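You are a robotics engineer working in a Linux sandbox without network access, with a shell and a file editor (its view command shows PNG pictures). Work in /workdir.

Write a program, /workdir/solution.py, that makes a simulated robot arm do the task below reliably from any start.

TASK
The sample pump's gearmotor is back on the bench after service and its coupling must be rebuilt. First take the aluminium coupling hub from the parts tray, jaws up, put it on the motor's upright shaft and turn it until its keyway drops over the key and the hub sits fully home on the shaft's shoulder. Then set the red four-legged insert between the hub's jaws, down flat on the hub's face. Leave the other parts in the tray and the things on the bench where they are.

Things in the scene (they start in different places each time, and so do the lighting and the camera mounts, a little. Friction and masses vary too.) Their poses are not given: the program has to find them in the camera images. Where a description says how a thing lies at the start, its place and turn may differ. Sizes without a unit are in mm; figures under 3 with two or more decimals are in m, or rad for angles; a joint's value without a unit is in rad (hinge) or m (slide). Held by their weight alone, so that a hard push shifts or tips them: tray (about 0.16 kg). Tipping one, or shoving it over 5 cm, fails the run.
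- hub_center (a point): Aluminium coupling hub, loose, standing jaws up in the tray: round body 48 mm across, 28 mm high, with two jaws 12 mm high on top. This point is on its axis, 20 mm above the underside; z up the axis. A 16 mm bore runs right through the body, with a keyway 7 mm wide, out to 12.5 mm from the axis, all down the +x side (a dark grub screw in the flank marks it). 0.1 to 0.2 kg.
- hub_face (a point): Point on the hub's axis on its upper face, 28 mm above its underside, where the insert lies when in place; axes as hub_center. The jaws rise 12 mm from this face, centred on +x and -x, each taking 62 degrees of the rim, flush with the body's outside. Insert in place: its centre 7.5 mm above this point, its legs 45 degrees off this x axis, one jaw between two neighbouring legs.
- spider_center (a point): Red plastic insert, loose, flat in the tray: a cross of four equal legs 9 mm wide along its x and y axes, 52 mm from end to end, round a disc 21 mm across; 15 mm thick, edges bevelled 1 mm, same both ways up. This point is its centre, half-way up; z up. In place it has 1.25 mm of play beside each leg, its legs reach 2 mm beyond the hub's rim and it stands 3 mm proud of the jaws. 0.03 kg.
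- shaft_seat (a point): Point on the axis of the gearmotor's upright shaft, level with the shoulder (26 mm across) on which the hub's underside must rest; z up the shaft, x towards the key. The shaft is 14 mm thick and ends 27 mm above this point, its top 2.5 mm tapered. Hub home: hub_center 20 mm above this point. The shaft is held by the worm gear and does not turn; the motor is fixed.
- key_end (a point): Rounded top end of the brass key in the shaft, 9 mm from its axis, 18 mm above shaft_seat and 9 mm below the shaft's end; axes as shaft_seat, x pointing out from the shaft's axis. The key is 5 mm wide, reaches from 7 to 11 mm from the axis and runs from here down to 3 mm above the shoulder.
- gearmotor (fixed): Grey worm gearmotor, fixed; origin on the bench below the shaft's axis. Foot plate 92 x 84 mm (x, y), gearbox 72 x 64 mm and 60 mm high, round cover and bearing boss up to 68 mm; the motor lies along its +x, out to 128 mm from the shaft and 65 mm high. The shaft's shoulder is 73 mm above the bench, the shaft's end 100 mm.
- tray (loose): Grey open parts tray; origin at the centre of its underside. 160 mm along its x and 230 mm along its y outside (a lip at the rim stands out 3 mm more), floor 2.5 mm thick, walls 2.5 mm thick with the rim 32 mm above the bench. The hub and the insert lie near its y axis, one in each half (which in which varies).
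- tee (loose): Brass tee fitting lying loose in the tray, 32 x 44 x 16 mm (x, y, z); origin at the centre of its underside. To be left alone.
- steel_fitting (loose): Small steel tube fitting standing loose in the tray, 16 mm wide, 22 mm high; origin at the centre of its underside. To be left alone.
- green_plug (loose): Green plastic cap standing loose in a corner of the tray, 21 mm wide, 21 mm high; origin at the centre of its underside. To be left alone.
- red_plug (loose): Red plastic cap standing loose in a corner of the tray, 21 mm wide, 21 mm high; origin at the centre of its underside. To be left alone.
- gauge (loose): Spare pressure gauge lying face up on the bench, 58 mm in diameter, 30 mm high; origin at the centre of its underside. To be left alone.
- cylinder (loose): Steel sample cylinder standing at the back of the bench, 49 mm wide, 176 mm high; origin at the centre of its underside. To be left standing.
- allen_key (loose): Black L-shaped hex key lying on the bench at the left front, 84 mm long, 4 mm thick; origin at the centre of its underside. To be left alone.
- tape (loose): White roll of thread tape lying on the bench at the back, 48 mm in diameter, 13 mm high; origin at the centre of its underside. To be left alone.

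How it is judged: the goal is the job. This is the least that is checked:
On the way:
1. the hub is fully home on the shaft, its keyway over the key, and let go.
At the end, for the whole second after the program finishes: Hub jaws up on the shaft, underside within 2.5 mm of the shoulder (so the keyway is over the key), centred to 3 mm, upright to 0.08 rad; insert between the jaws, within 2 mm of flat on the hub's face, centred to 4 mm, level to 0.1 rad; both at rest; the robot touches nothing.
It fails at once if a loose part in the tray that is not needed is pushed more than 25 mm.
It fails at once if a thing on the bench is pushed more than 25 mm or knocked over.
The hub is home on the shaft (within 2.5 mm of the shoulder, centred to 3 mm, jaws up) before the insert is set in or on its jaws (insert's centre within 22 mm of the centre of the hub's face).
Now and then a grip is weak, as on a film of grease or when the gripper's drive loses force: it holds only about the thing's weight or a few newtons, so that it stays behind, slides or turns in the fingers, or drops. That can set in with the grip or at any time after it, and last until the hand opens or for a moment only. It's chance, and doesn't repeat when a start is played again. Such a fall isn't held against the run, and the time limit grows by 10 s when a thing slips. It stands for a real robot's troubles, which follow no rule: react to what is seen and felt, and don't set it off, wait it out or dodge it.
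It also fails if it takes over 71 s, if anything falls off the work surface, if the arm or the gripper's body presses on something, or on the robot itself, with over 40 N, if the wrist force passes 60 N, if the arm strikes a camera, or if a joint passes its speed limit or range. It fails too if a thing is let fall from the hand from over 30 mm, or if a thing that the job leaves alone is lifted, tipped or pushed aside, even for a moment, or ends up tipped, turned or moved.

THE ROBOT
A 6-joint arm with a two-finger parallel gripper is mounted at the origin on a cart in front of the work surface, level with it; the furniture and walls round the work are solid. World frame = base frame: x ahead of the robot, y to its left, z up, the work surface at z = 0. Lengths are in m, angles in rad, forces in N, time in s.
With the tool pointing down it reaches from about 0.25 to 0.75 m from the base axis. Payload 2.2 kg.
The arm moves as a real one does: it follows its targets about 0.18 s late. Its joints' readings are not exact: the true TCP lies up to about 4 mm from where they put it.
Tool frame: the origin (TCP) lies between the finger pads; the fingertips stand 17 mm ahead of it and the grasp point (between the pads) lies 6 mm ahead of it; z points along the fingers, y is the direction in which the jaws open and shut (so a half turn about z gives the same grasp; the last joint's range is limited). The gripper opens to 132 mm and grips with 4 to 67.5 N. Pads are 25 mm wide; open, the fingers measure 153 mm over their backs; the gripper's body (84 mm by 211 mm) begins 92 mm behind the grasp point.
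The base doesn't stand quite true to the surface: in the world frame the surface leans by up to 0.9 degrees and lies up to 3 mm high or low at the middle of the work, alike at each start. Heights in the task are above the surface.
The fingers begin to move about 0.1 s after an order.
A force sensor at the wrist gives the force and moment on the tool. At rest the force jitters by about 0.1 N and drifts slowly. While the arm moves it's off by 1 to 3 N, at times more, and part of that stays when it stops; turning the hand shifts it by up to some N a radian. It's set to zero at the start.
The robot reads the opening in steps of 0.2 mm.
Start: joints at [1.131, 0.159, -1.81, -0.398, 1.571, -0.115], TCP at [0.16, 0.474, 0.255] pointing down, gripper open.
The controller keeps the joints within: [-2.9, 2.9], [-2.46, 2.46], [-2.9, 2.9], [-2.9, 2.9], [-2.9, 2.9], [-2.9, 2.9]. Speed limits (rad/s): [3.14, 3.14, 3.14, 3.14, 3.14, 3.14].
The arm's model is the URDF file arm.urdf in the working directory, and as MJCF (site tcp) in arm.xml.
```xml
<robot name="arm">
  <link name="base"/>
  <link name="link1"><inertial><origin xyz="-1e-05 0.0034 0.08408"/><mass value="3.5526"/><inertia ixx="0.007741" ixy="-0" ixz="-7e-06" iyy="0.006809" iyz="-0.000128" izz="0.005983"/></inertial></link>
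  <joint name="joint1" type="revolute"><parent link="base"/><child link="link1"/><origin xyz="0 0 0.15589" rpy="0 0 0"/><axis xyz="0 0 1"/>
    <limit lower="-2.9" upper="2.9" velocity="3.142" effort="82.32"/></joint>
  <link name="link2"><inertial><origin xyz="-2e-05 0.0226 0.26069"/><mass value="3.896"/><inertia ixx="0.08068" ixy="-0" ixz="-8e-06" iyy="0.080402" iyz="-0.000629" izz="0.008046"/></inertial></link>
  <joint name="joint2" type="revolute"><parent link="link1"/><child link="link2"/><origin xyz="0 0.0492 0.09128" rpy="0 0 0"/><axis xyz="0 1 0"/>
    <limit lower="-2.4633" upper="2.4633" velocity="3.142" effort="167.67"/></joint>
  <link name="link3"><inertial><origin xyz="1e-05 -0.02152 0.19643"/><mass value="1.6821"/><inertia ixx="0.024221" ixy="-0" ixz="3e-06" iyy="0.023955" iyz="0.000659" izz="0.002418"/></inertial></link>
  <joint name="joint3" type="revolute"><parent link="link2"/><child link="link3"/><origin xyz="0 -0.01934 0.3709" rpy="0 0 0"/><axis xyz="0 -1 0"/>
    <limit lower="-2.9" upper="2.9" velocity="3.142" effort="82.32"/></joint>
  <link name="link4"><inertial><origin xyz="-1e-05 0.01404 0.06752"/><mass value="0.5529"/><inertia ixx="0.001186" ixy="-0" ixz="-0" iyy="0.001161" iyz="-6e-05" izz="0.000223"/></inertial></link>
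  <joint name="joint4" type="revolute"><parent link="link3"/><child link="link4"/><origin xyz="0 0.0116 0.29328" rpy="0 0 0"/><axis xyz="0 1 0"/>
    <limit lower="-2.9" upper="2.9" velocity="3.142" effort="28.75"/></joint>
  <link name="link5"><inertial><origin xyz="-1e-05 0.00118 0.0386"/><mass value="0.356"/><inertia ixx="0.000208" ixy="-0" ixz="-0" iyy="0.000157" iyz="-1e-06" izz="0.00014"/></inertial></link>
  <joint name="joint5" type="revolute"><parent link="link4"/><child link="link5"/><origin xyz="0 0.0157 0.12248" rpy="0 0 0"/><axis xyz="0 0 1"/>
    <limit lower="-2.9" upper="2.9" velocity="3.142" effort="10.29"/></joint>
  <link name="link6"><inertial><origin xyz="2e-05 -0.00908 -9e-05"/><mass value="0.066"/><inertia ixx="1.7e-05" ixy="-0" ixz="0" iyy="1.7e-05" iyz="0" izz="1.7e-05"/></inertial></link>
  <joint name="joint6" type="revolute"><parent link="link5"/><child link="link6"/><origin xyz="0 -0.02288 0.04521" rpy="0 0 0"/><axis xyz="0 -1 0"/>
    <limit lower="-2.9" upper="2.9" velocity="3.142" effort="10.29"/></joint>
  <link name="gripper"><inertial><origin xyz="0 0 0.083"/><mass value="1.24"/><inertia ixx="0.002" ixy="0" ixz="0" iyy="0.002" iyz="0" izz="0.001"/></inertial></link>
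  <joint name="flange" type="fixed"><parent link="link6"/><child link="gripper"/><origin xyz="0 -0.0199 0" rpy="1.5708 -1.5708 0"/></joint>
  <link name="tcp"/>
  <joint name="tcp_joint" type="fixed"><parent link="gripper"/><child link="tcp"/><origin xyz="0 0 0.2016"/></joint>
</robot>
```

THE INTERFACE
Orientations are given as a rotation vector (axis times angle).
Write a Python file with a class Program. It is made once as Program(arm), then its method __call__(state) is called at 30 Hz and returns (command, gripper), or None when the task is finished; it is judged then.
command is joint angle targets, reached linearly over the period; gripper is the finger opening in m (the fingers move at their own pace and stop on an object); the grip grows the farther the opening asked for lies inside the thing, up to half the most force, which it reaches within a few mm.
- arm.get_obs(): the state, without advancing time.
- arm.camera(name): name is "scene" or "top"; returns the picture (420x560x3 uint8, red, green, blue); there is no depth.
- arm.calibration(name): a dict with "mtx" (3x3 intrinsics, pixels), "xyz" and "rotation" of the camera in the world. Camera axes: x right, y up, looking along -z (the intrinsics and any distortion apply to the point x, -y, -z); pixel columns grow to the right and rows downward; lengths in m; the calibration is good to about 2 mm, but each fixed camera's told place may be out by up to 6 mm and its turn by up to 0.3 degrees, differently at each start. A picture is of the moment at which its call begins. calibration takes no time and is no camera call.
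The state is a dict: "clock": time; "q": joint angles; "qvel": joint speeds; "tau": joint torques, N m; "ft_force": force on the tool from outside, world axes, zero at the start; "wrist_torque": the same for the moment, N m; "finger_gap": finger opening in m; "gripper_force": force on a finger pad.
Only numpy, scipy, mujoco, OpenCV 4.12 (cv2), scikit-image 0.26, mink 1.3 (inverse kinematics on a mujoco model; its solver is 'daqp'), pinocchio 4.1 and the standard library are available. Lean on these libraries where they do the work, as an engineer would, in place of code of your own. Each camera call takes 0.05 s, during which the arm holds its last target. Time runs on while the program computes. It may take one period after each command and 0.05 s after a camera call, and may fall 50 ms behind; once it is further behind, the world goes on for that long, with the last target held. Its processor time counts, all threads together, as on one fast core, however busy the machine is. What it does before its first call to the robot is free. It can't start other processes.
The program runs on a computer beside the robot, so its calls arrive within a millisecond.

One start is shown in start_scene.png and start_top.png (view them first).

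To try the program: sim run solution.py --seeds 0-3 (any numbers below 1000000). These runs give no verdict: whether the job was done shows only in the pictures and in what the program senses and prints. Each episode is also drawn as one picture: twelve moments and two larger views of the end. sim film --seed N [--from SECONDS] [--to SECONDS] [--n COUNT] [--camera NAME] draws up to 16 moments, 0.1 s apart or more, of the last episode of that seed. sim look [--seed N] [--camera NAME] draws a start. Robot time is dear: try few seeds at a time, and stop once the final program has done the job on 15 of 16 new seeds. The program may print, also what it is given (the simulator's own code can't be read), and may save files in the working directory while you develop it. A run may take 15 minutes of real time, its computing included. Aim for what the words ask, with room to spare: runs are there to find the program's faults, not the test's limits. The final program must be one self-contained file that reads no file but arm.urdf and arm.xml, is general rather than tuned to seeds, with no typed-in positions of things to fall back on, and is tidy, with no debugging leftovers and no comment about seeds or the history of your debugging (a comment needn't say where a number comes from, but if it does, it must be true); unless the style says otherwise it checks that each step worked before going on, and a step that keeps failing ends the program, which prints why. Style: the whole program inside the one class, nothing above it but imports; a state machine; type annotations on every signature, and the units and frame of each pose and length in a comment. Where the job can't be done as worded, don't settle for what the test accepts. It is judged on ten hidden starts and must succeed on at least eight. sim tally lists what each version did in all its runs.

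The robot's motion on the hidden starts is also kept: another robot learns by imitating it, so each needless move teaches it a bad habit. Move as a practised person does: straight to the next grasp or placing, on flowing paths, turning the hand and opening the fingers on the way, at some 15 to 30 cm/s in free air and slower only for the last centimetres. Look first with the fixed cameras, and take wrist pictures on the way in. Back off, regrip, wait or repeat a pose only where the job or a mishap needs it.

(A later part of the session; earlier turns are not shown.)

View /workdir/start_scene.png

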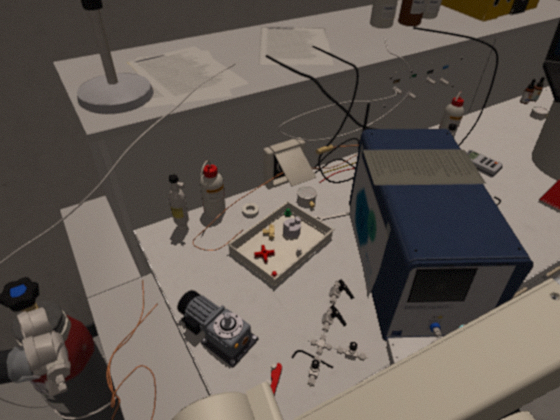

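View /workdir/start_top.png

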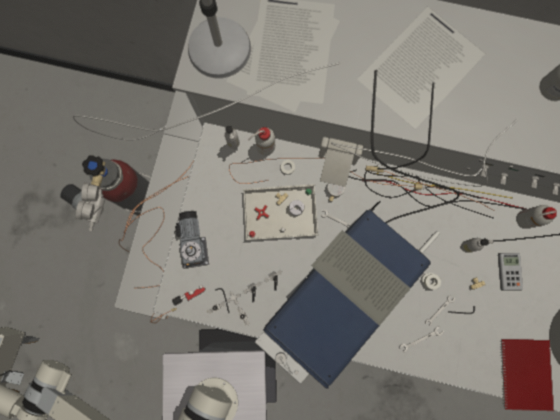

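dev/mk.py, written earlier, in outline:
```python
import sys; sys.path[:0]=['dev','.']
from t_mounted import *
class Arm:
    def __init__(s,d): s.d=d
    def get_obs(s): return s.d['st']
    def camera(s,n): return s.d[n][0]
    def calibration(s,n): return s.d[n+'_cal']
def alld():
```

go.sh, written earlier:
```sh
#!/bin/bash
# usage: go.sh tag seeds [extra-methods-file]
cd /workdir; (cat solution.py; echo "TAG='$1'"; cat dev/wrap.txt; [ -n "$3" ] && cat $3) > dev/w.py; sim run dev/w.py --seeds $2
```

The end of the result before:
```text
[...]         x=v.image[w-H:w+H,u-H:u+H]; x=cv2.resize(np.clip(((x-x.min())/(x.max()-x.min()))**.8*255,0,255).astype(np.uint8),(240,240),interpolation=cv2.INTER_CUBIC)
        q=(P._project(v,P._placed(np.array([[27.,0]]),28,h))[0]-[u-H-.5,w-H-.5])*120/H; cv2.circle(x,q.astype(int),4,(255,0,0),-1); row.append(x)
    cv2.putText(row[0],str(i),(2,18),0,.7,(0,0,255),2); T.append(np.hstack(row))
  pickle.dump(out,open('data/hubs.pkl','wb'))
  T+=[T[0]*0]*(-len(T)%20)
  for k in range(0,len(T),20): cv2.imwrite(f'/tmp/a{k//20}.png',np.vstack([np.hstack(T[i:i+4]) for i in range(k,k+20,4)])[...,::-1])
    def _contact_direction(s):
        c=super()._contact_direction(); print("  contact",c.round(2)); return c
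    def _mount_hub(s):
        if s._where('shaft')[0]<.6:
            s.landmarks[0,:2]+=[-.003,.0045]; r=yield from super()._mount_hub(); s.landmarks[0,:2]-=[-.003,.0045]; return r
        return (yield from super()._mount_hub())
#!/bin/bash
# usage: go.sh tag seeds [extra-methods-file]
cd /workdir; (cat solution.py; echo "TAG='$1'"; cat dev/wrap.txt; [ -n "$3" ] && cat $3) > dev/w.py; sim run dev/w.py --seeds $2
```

```bash
cd /workdir && cat > dev/t_final.py <<'E'
from mk import *
rows=[]
for i,d in enumerate(alld()):
    P=solution.Program(Arm(d)); next(P._survey()); W=P._where
    allyaws=np.radians(np.arange(-180,180,10)); hub=W('hub')
    x,y=P._view(0).eye[:2]-hub[:2]; ok=np.abs(np.cos(allyaws-np.arctan2(y,x)))>.4
    r=[]
    for ys in (allyaws,allyaws[ok]):
        a,b=P._choose_grip(P.HUB,ys,W('shaft')[3]-hub[3])
        r+=[*np.degrees([a,b]),*(1e3*P._room(P._grip_pose(P.HUB,a,b),b,.048,P._obstacle_points(P.HUB)))]
    rows.append(r)
rows=np.array(rows); np.set_printoptions(suppress=True,linewidth=150)
ch=rows[:,0]!=rows[:,5]; print(ch.sum()); print(rows[ch].round()); print('min rooms',rows[:,2:5].min(0),rows[:,7:].min(0))
rng=np.random.default_rng(0); s=P._where('shaft')[:2]
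for err in (3.5,5,7):
  n=[]
  for k in range(200):
    a=rng.uniform(0,6.28); true=s+err*1e-3*np.array([np.cos(a),np.sin(a)]); aim=s.copy(); misses=[]
    for j in range(12):
        land=aim+rng.normal(0,.0005,2)
        if np.linalg.norm(land-true)<.003: break
        v=true-land; b=np.arctan2(v[1],v[0])+rng.normal(0,.9)
        misses.append((land,np.array([np.cos(b),np.sin(b)]))); aim=P._next_aim(misses)
    n.append(j)
  print(err,np.bincount(n))
E
OMP_NUM_THREADS=1 python dev/t_final.py
```

```text
7
[[  40.    0.   11.  193.   65.  -70.    0.   12.  154.   65.]
 [-120.   -5.   13.  105.   11.  -80.  -10.   26.   62.   12.]
 [  30.    0.   12.  120.   21.   70.    0.   13.  114.   21.]
 [  60.    0.   12.  193.   68.   80.    0.   21.  168.   68.]
 [-120.  -10.   18.   99.   13. -110.  -10.   18.   83.   10.]
 [  40.    0.   14.  162.   44.   70.    0.   14.  139.   44.]
 [  40.    0.   14.  167.   59.   70.    0.   17.  147.   59.]]
min rooms [ 9.23 32.95  9.79] [ 9.23 32.95  9.79]
3.5 [ 27 115  37   9   6   2   3   0   0   1]
5 [  0 100  54  32   9   4   1]
7 [ 0  7 76 59 34 15  7  1  1]
```

```bash
cd /workdir && sed -i 's/\[-.003,.0045\]/[.002,-.0062]/g' dev/f7.txt && OMP_NUM_THREADS=1 dev/go.sh z 19 dev/f7.txt 2>&1 | tail -30
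```

```text
seed 19: ran (21.93 s, 0.6 s of it while the program computed)
  peaks (forces smoothed over 0.04 s; joint_speed as a share of its limit): {'wrist_N': 9.96, 'joint_speed': 0.64}
  printed:
    data/run_z_0.09152.pkl
      grip hub [-10.   0.] [ 0.54  -0.081  0.002]
      8.1 stall z=99.7 dxy=[ 0.1 -0. ] dyaw=0.0 load=[-1.7   0.18  8.34  0.08  0.05  0.02] e=-0.1
    8.1 s: MOUNT_HUB: the bore missed the shaft
      contact [-0.53  0.85]
      11.4 stall z=72.9 dxy=[-1.9  5.2] dyaw=-0.0 load=[-1.73 -0.42  6.1   0.04  0.02 -0.  ] e=-0.1
      grip insert [-115.   -5.] [ 0.514 -0.207  0.002]
      hub seen z=73 [ 1.  -0.6] yaw 0.2 misfit 0.52
    14.7 s: SET_INSERT: the grip weakens at the lift
      14.7 sag 10.6
      19.4 stall z=100.4 dxy=[0. 0.] dyaw=-45.0 load=[-1.26  0.28  6.08 -0.14  0.05 -0.  ] e=-0.1
      inspect [0.  0.7] 0.9
    20.5 s: the hub is home and the insert lies in its jaws
seed 19 drawn, picture: /workdir/pics/film_109_19.png
1 run
```

```bash
cd /workdir && awk 'length>120' solution.py | wc -l; grep -niE "seed|debug|todo|fixme" solution.py; python - <<'E'
import ast,re
src=open('solution.py').read(); t=ast.parse(src)
print([type(n).__name__ for n in t.body])
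for f in ast.walk(t):
    if isinstance(f,ast.FunctionDef):
        if f.returns is None or any(a.annotation is None for a in f.args.args if a.arg!='self'): print('unannotated',f.name)
        if len(re.findall(r'\b'+f.name+r'\b',src))<2: print('unused fn',f.name)
        st={n.id for n in ast.walk(f) if isinstance(n,ast.Name) and isinstance(n.ctx,ast.Store)}|{a.arg for a in f.args.args}
        ld={n.id for n in ast.walk(f) if isinstance(n,ast.Name) and isinstance(n.ctx,ast.Load)}
        if st-ld-{'_','self'}: print(f.name,st-ld-{'_','self'})
for c in re.findall(r'^    ([A-Z_]+) =',src,re.M):
    if len(re.findall(r'\b'+c+r'\b',src))<2: print('unused const',c)
for a in set(re.findall(r'self\.(\w+)\s*(?::[^=\n]+)?=',src)):
    if len(re.findall(r'self\.'+a+r'\b',src))<2: print('unused attr',a)
E
md5sum solution.py; cp solution.py dev/frozen3.py; sim run solution.py --seeds 300-303
```

```text
0
['ImportFrom', 'Import', 'Import', 'Import', 'ImportFrom', 'ImportFrom', 'ImportFrom', 'Import', 'Import', 'Import', 'Import', 'ImportFrom', 'ImportFrom', 'ClassDef']
unused fn __init__
unused fn __call__
68a13d104f9c2bed34597ada8eaa4f13  solution.py
seed 300: ran (19.42 s, 0.59 s of it while the program computed)
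  peaks (forces smoothed over 0.04 s; joint_speed as a share of its limit): {'wrist_N': 8.18, 'joint_speed': 0.36}
  printed:
    18.1 s: the hub is home and the insert lies in its jaws
seed 301: ran (18.42 s, 0.65 s of it while the program computed)
  peaks (forces smoothed over 0.04 s; joint_speed as a share of its limit): {'wrist_N': 18.16, 'joint_speed': 0.45}
  printed:
    17.1 s: the hub is home and the insert lies in its jaws
seed 302: ran (19.84 s, 0.54 s of it while the program computed)
  peaks (forces smoothed over 0.04 s; joint_speed as a share of its limit): {'wrist_N': 10.18, 'joint_speed': 0.25}
  printed:
    18.5 s: the hub is home and the insert lies in its jaws
seed 303: ran (18.45 s, 0.58 s of it while the program computed)
  peaks (forces smoothed over 0.04 s; joint_speed as a share of its limit): {'wrist_N': 9.7, 'joint_speed': 0.37}
  printed:
    17.1 s: the hub is home and the insert lies in its jaws
seed 300 drawn, picture: /workdir/pics/film_113_300.png
seed 301 drawn, picture: /workdir/pics/film_113_301.png
seed 302 drawn, picture: /workdir/pics/film_113_302.png
seed 303 drawn, picture: /workdir/pics/film_113_303.png
4 run
```

View /workdir/pics/film_113_300.png

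View /workdir/pics/film_113_301.png

View /workdir/pics/film_113_302.png

View /workdir/pics/film_113_303.png

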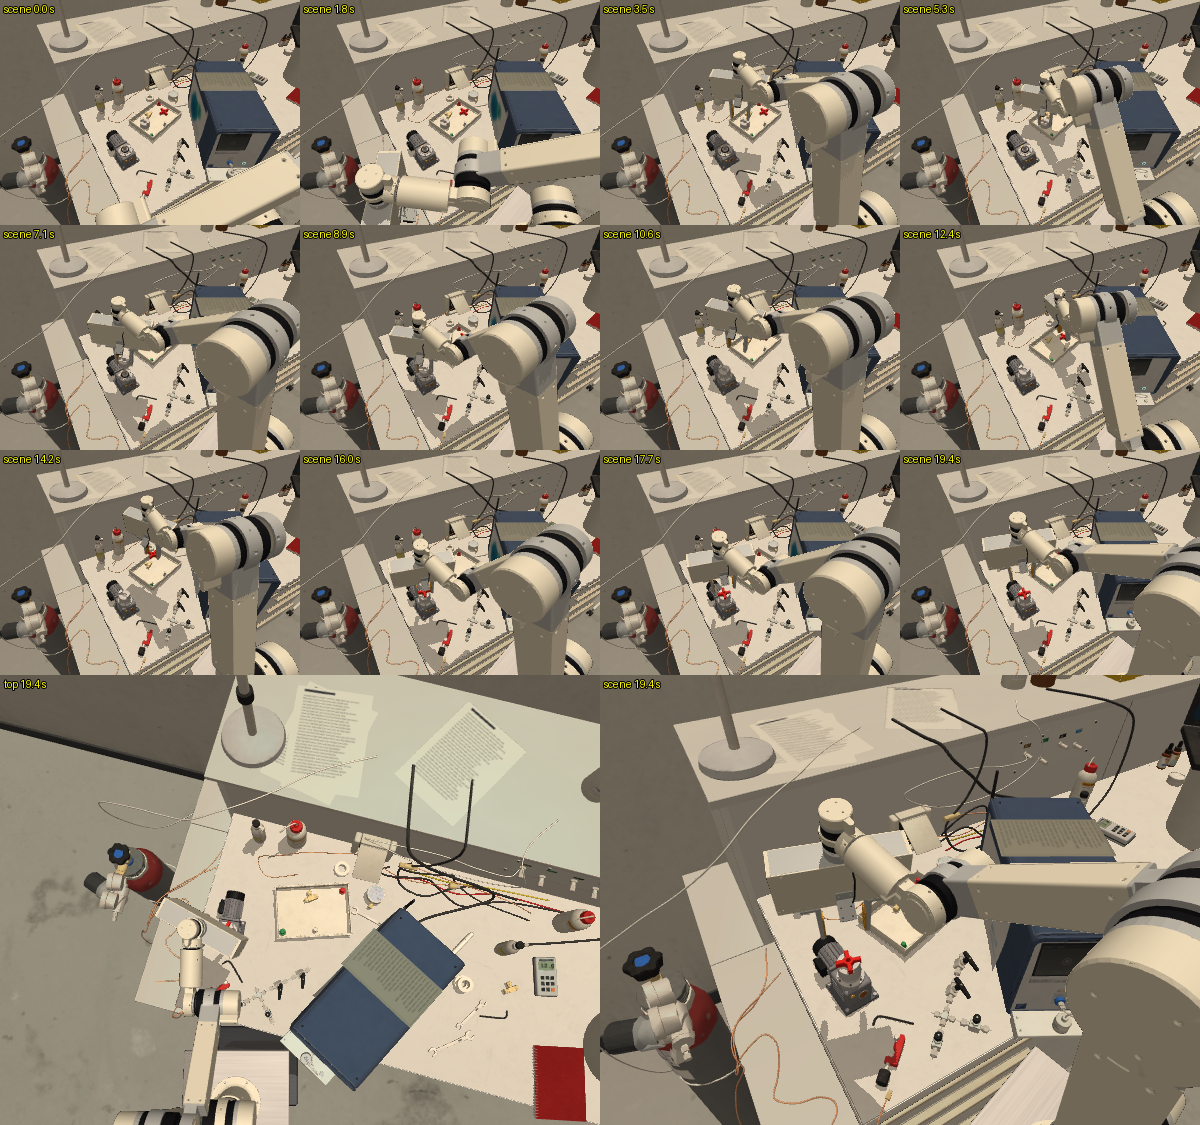

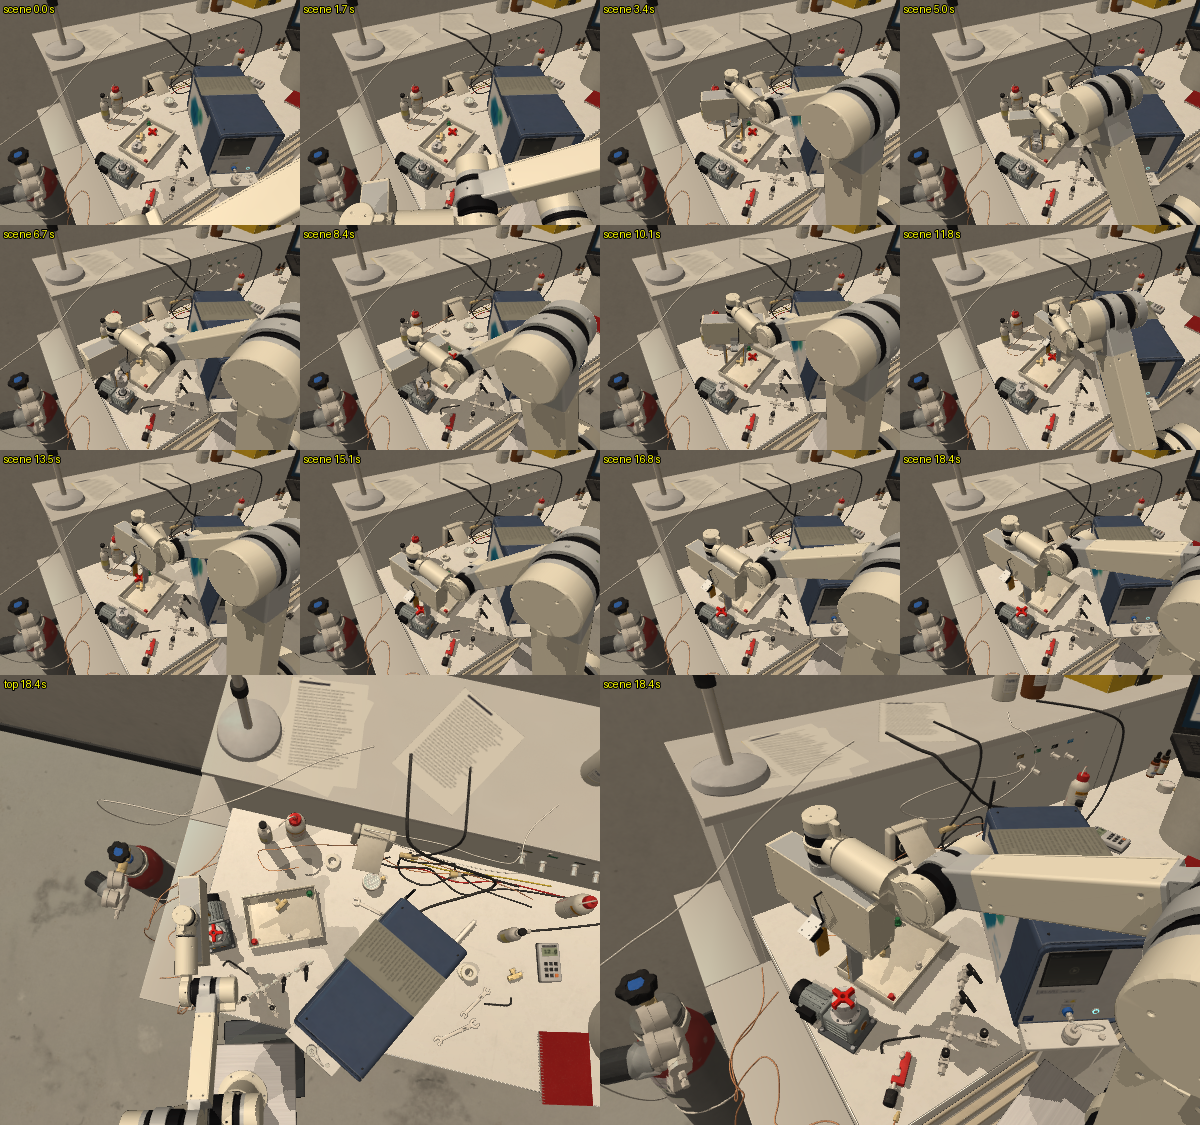

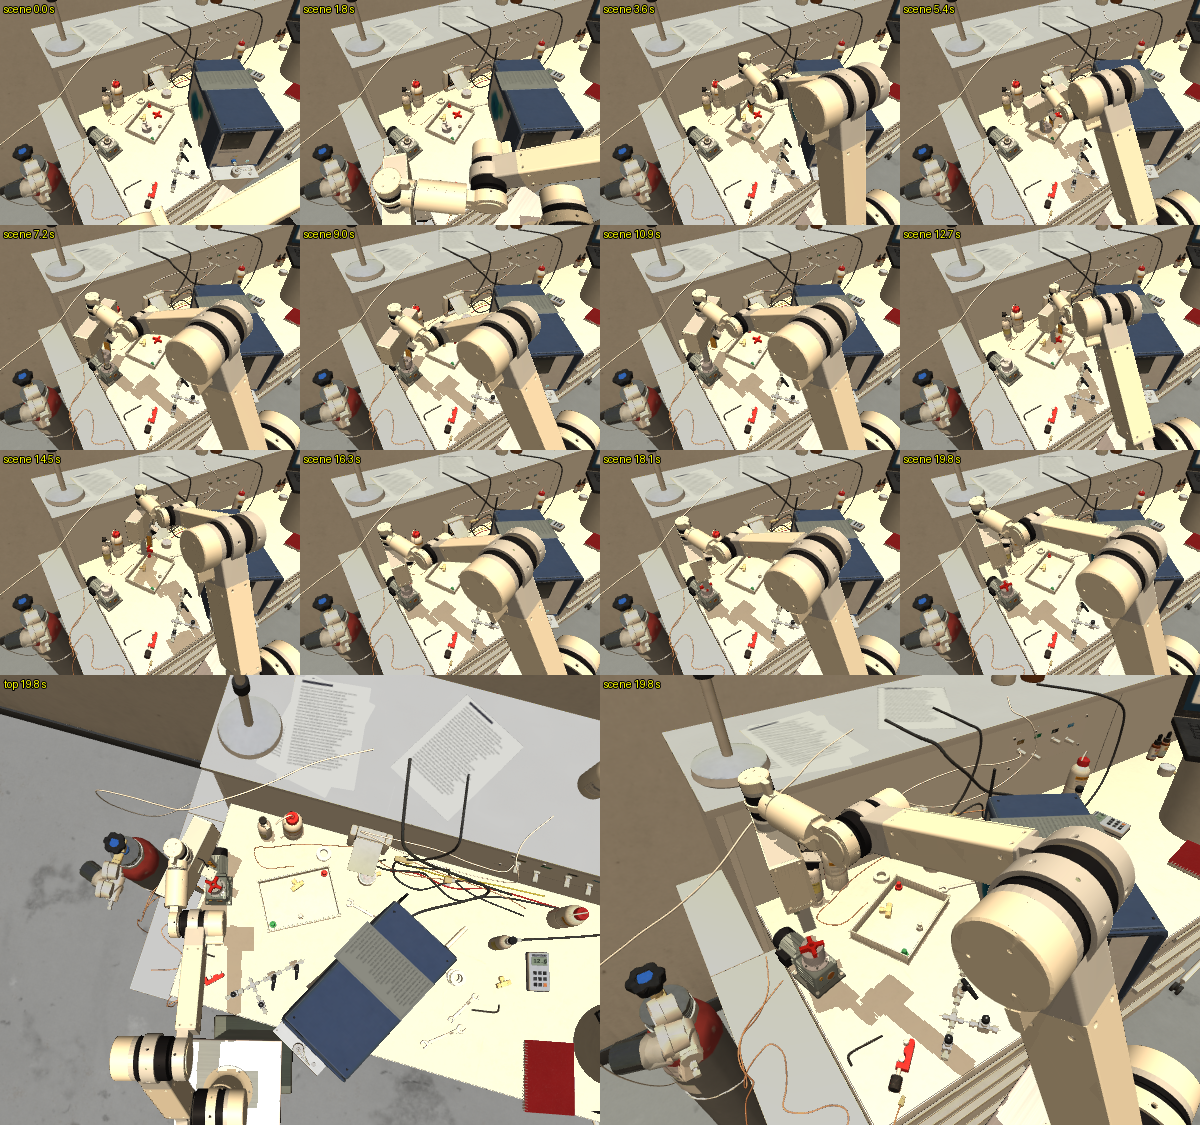

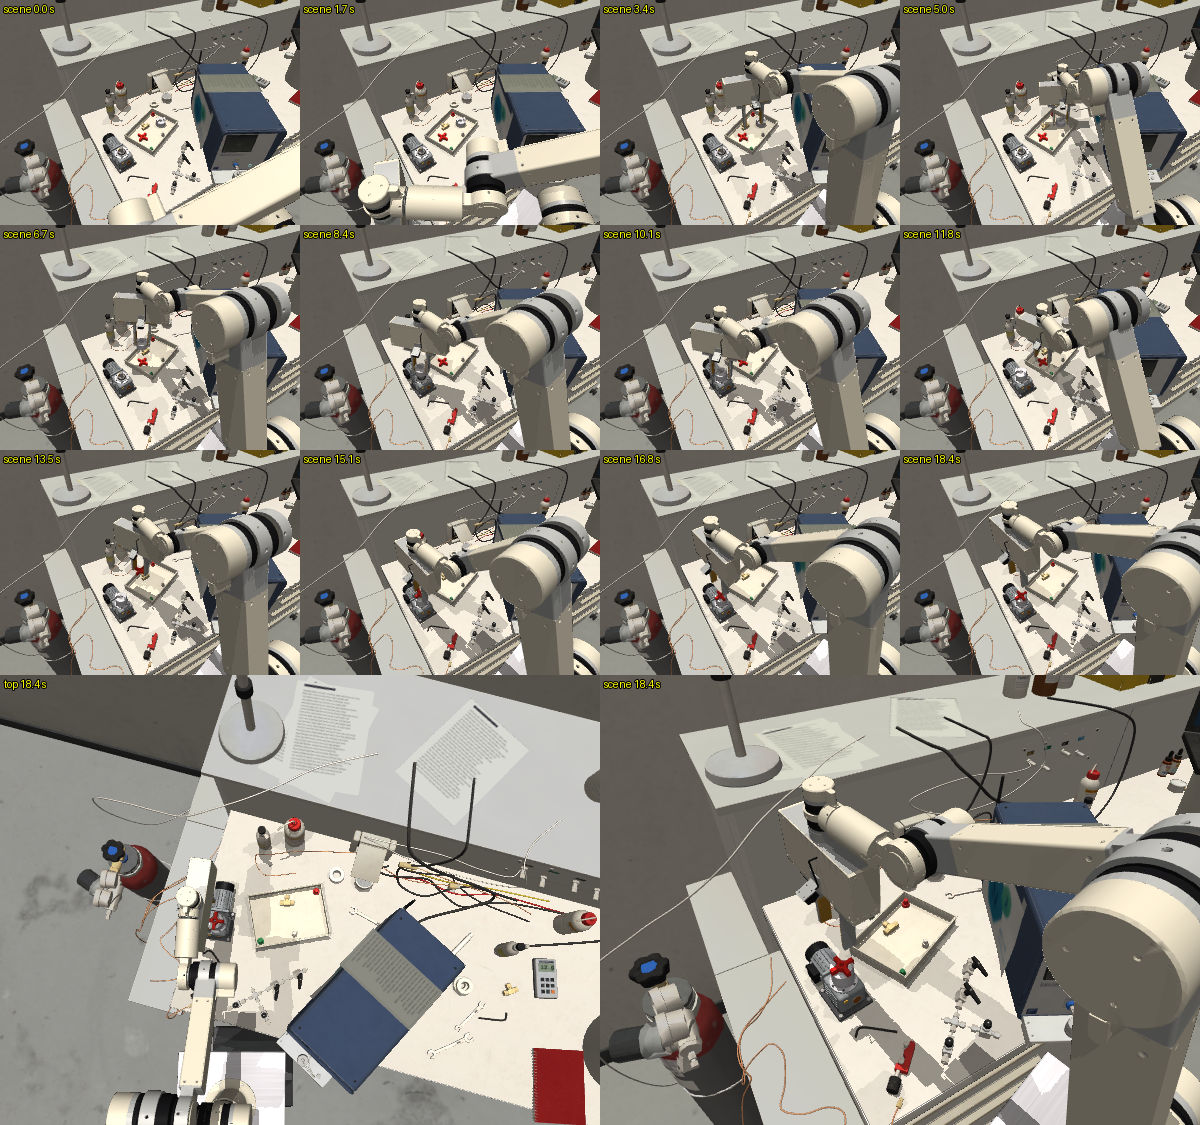

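```bash
cd /workdir && sim run solution.py --seeds 304-307
```

```text
seed 304: ran (18.8 s, 0.63 s of it while the program computed)
  peaks (forces smoothed over 0.04 s; joint_speed as a share of its limit): {'wrist_N': 7.06, 'joint_speed': 0.65}
  printed:
    17.4 s: the hub is home and the insert lies in its jaws
seed 305: ran (20.24 s, 0.54 s of it while the program computed)
  peaks (forces smoothed over 0.04 s; joint_speed as a share of its limit): {'wrist_N': 12.16, 'joint_speed': 0.49}
  printed:
    18.9 s: the hub is home and the insert lies in its jaws
seed 306: ran (19.26 s, 0.56 s of it while the program computed)
  peaks (forces smoothed over 0.04 s; joint_speed as a share of its limit): {'wrist_N': 15.28, 'joint_speed': 0.27}
  printed:
    17.9 s: the hub is home and the insert lies in its jaws
seed 307: ran (20.37 s, 0.64 s of it while the program computed)
  peaks (forces smoothed over 0.04 s; joint_speed as a share of its limit): {'wrist_N': 13.7, 'joint_speed': 0.63}
  printed:
    19.0 s: the hub is home and the insert lies in its jaws
seed 304 drawn, picture: /workdir/pics/film_117_304.png
seed 305 drawn, picture: /workdir/pics/film_117_305.png
seed 306 drawn, picture: /workdir/pics/film_117_306.png
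seed 307 drawn, picture: /workdir/pics/film_117_307.png
4 run
```

```bash
cd /workdir && cat > dev/ends.py <<'E'
import sys,cv2,numpy as np
rows=[]
for f in sys.argv[1:]:
    im=cv2.imread(f); first=cv2.resize(im[60:225,60:225],(400,400),interpolation=cv2.INTER_CUBIC)
    top=cv2.resize(im[800:1030,150:410],(452,400),interpolation=cv2.INTER_CUBIC); sc=cv2.resize(im[850:1080,750:1010],(452,400),interpolation=cv2.INTER_CUBIC)
    r=np.hstack([first,top,sc]); cv2.putText(r,f[-7:-4],(5,25),0,.9,(0,0,255),2); rows.append(r)
cv2.imwrite('/tmp/ends.png',np.vstack(rows))
E
python dev/ends.py pics/film_117_30[4-7].png
```

View /tmp/ends.png

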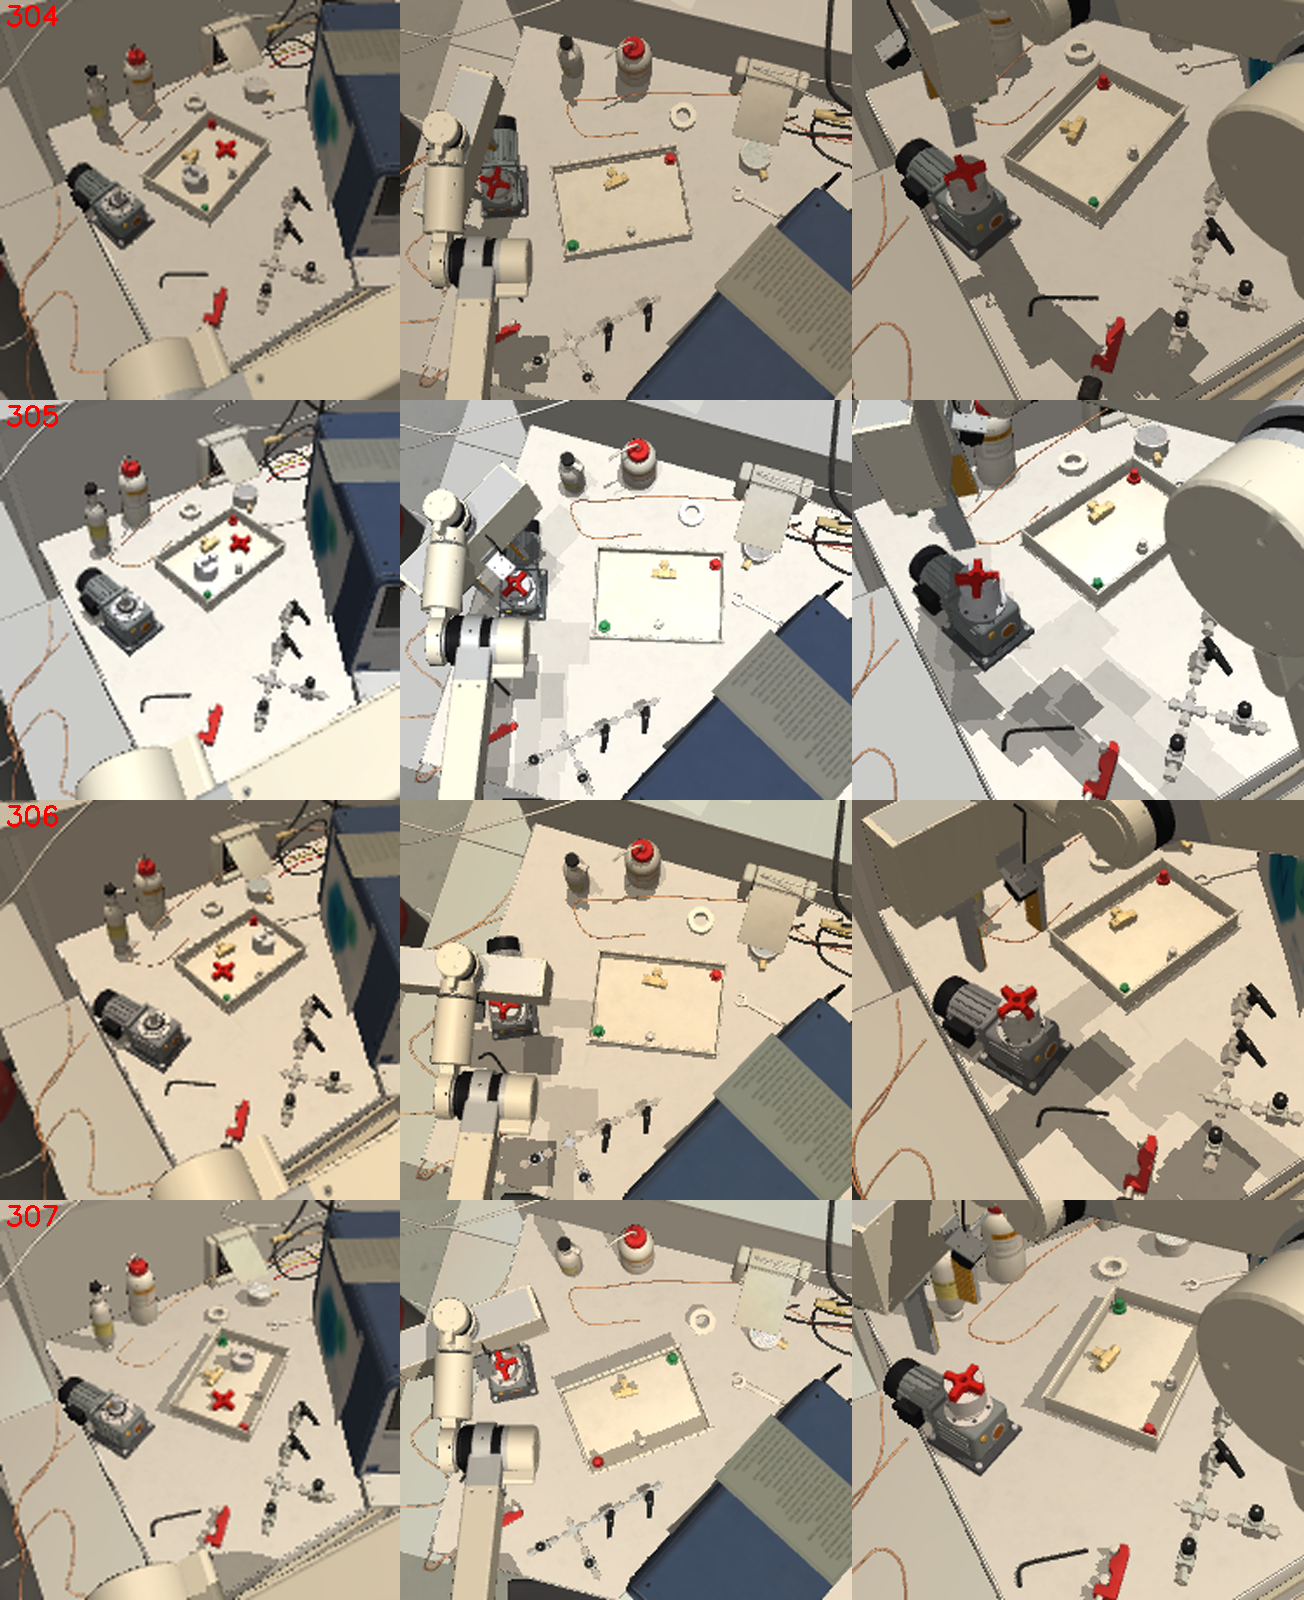

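```bash
cd /workdir && sim run solution.py --seeds 308-311 && python dev/ends.py $(ls pics/film_*_30[89].png pics/film_*_31[01].png)
```

View /tmp/ends.png

```text
seed 308: ran (19.71 s, 0.61 s of it while the program computed)
  peaks (forces smoothed over 0.04 s; joint_speed as a share of its limit): {'wrist_N': 15.24, 'joint_speed': 0.62}
  printed:
    18.4 s: the hub is home and the insert lies in its jaws
seed 309: ran (22.87 s, 0.57 s of it while the program computed)
  peaks (forces smoothed over 0.04 s; joint_speed as a share of its limit): {'wrist_N': 21.97, 'joint_speed': 0.58}
  printed:
    5.6 s: MOUNT_HUB: the grip weakens at the lift
    16.2 s: SET_INSERT: the grip weakens at the lift
    21.5 s: the hub is home and the insert lies in its jaws
seed 310: ran (18.75 s, 0.62 s of it while the program computed)
  peaks (forces smoothed over 0.04 s; joint_speed as a share of its limit): {'wrist_N': 8.27, 'joint_speed': 0.26}
  printed:
    17.4 s: the hub is home and the insert lies in its jaws
seed 311: ran (20.31 s, 0.57 s of it while the program computed)
  peaks (forces smoothed over 0.04 s; joint_speed as a share of its limit): {'wrist_N': 16.66, 'joint_speed': 0.52}
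  printed:
    19.0 s: the hub is home and the insert lies in its jaws
seed 308 drawn, picture: /workdir/pics/film_121_308.png
seed 309 drawn, picture: /workdir/pics/film_121_309.png
seed 310 drawn, picture: /workdir/pics/film_121_310.png
seed 311 drawn, picture: /workdir/pics/film_121_311.png
4 run
```

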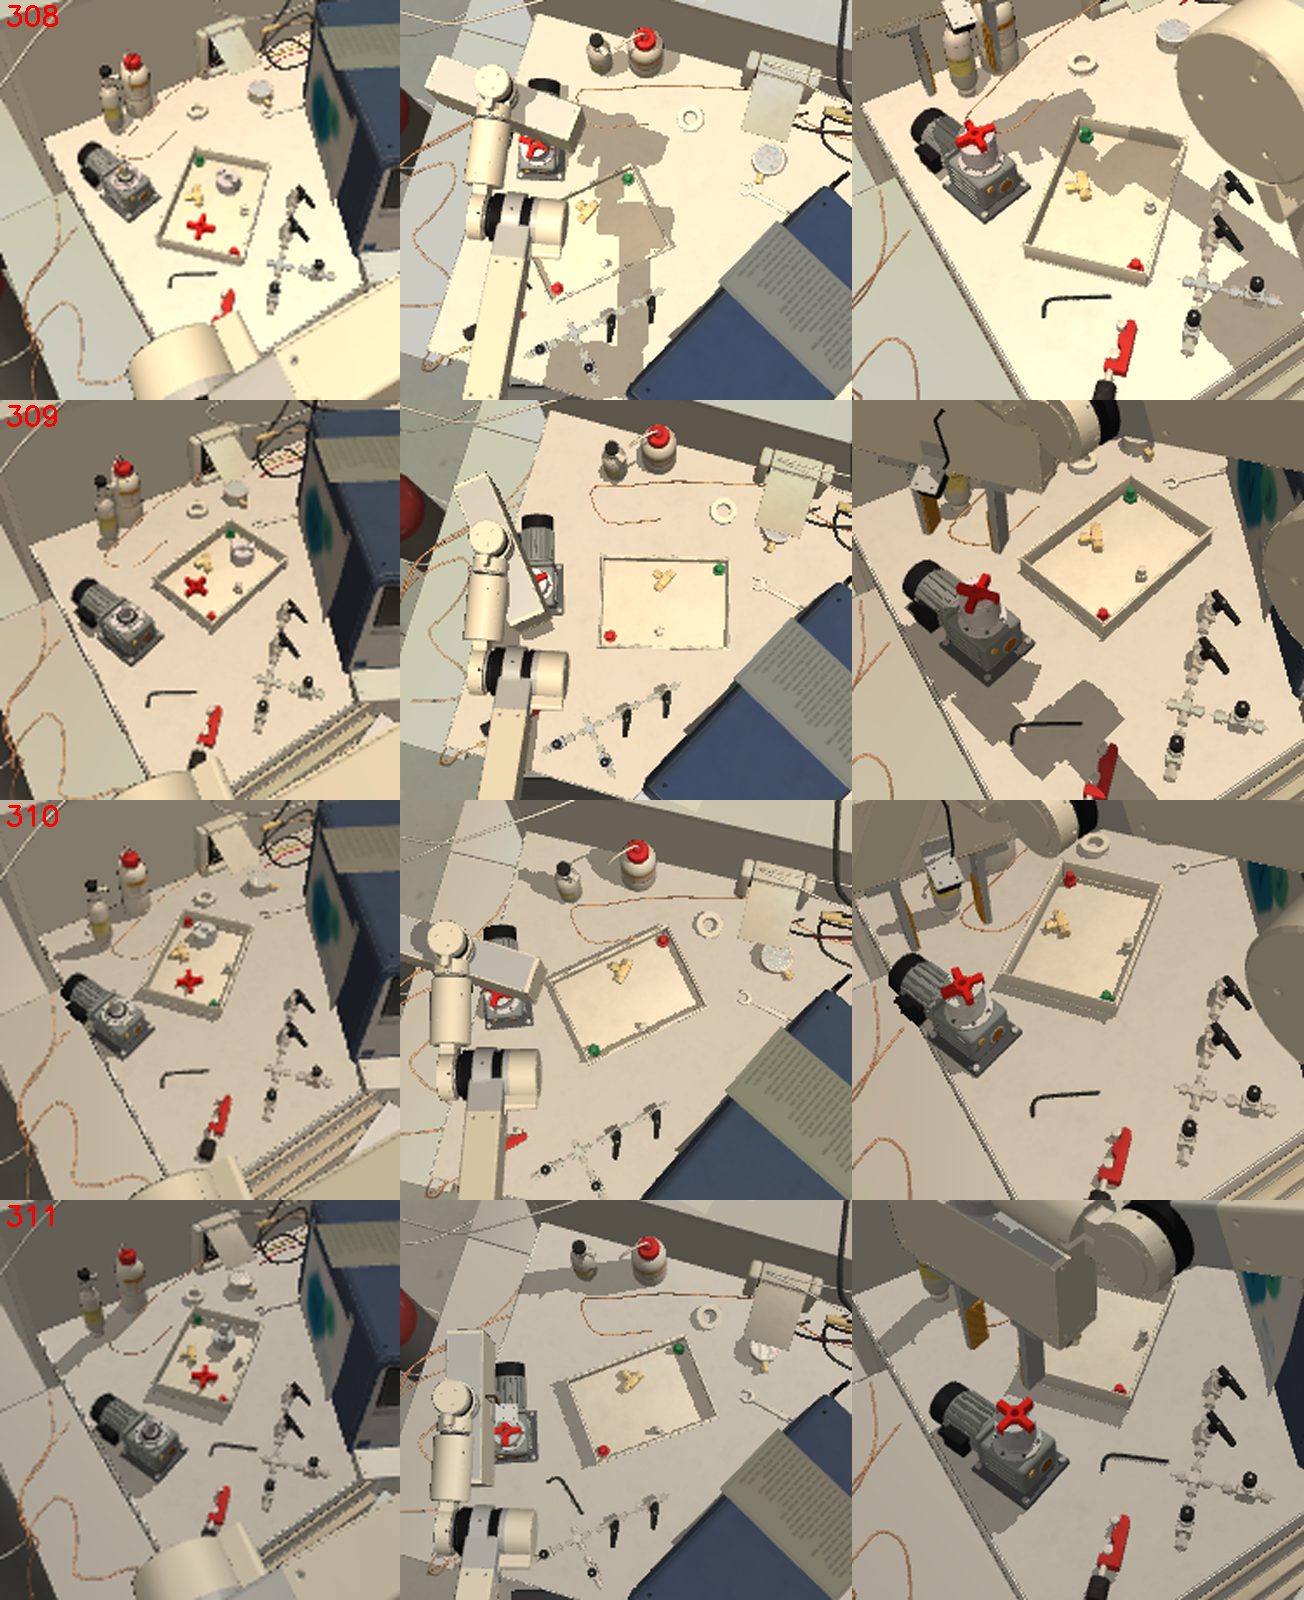

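```bash
cd /workdir && sim run solution.py --seeds 312-315 && python dev/ends.py $(ls pics/film_*_31[2-5].png)
```

View /tmp/ends.png

```text
seed 312: ran (18.41 s, 0.57 s of it while the program computed)
  peaks (forces smoothed over 0.04 s; joint_speed as a share of its limit): {'wrist_N': 9.12, 'joint_speed': 0.43}
  printed:
    17.1 s: the hub is home and the insert lies in its jaws
seed 313: ran (18.94 s, 0.64 s of it while the program computed)
  peaks (forces smoothed over 0.04 s; joint_speed as a share of its limit): {'wrist_N': 8.99, 'joint_speed': 0.67}
  printed:
    17.6 s: the hub is home and the insert lies in its jaws
seed 314: ran (20.48 s, 0.52 s of it while the program computed)
  peaks (forces smoothed over 0.04 s; joint_speed as a share of its limit): {'wrist_N': 13.6, 'joint_speed': 0.54}
  printed:
    19.1 s: the hub is home and the insert lies in its jaws
seed 315: ran (20.18 s, 0.58 s of it while the program computed)
  peaks (forces smoothed over 0.04 s; joint_speed as a share of its limit): {'wrist_N': 7.28, 'joint_speed': 0.68}
  printed:
    18.8 s: the hub is home and the insert lies in its jaws
seed 312 drawn, picture: /workdir/pics/film_125_312.png
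seed 313 drawn, picture: /workdir/pics/film_125_313.png
seed 314 drawn, picture: /workdir/pics/film_125_314.png
seed 315 drawn, picture: /workdir/pics/film_125_315.png
4 run
```

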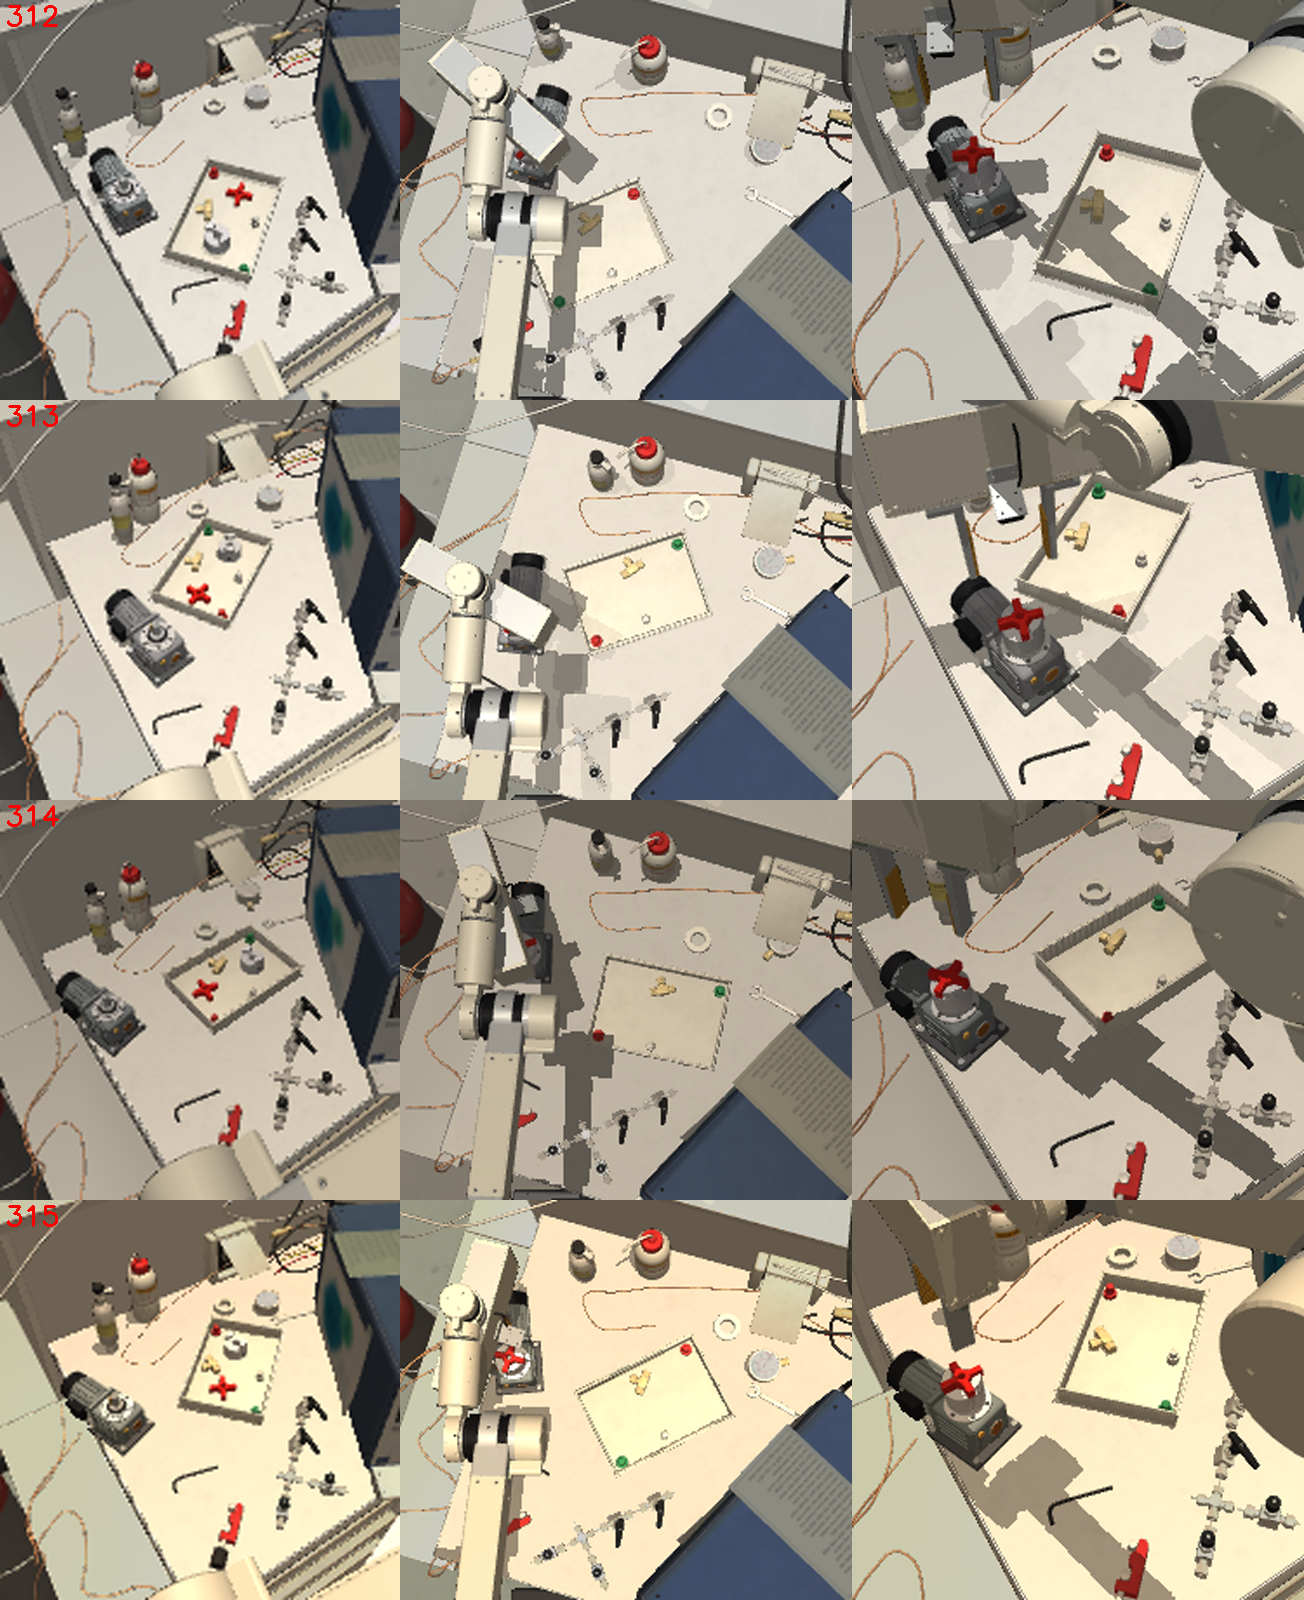

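```bash
cd /workdir && md5sum solution.py dev/frozen3.py && sim tally | tail -70
```

```text
68a13d104f9c2bed34597ada8eaa4f13  solution.py
68a13d104f9c2bed34597ada8eaa4f13  dev/frozen3.py
versions 1-16: 55 runs
version 17, dev/w.py: 2 runs, on seeds 101-102; peak wrist force 23 N, highest fall 0 mm, largest shift of a thing to be left alone 0 mm
version 18, dev/grab2.py: 36 runs, on seeds 20-55; peak wrist force 0 N, highest fall 0 mm, largest shift of a thing to be left alone 0 mm
version 19, dev/w.py: 2 runs, on seeds 101-102; peak wrist force 29 N, highest fall 0 mm, largest shift of a thing to be left alone 0 mm
version 20, dev/w.py: 2 runs, on seeds 101-102; peak wrist force 61 N, highest fall 0 mm, largest shift of a thing to be left alone 0 mm
version 21, dev/w.py: 1 runs, on seeds 102; peak wrist force 44 N, highest fall 0 mm, largest shift of a thing to be left alone 0 mm
version 22, dev/w.py: 1 runs, on seeds 102; peak wrist force 13 N, highest fall 1 mm, largest shift of a thing to be left alone 0 mm
version 23, dev/w.py: 2 runs, on seeds 45,52; peak wrist force 23 N, highest fall 3 mm, largest shift of a thing to be left alone 0 mm
version 24, solution.py: 4 runs, on seeds 200-203; peak wrist force 13 N, highest fall 0 mm, largest shift of a thing to be left alone 0 mm
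version 25, dev/w.py: 1 runs, on seeds 203; peak wrist force 10 N, highest fall 0 mm, largest shift of a thing to be left alone 0 mm
version 26, dev/w.py: 2 runs, on seeds 19,203; peak wrist force 11 N, highest fall 0 mm, largest shift of a thing to be left alone 0 mm
version 27, dev/w.py: 1 runs, on seeds 19; peak wrist force 10 N, highest fall 0 mm, largest shift of a thing to be left alone 0 mm
version 28, solution.py as it stands: 16 runs, on seeds 300-315; peak wrist force 22 N, highest fall 0 mm, largest shift of a thing to be left alone 0 mm
```

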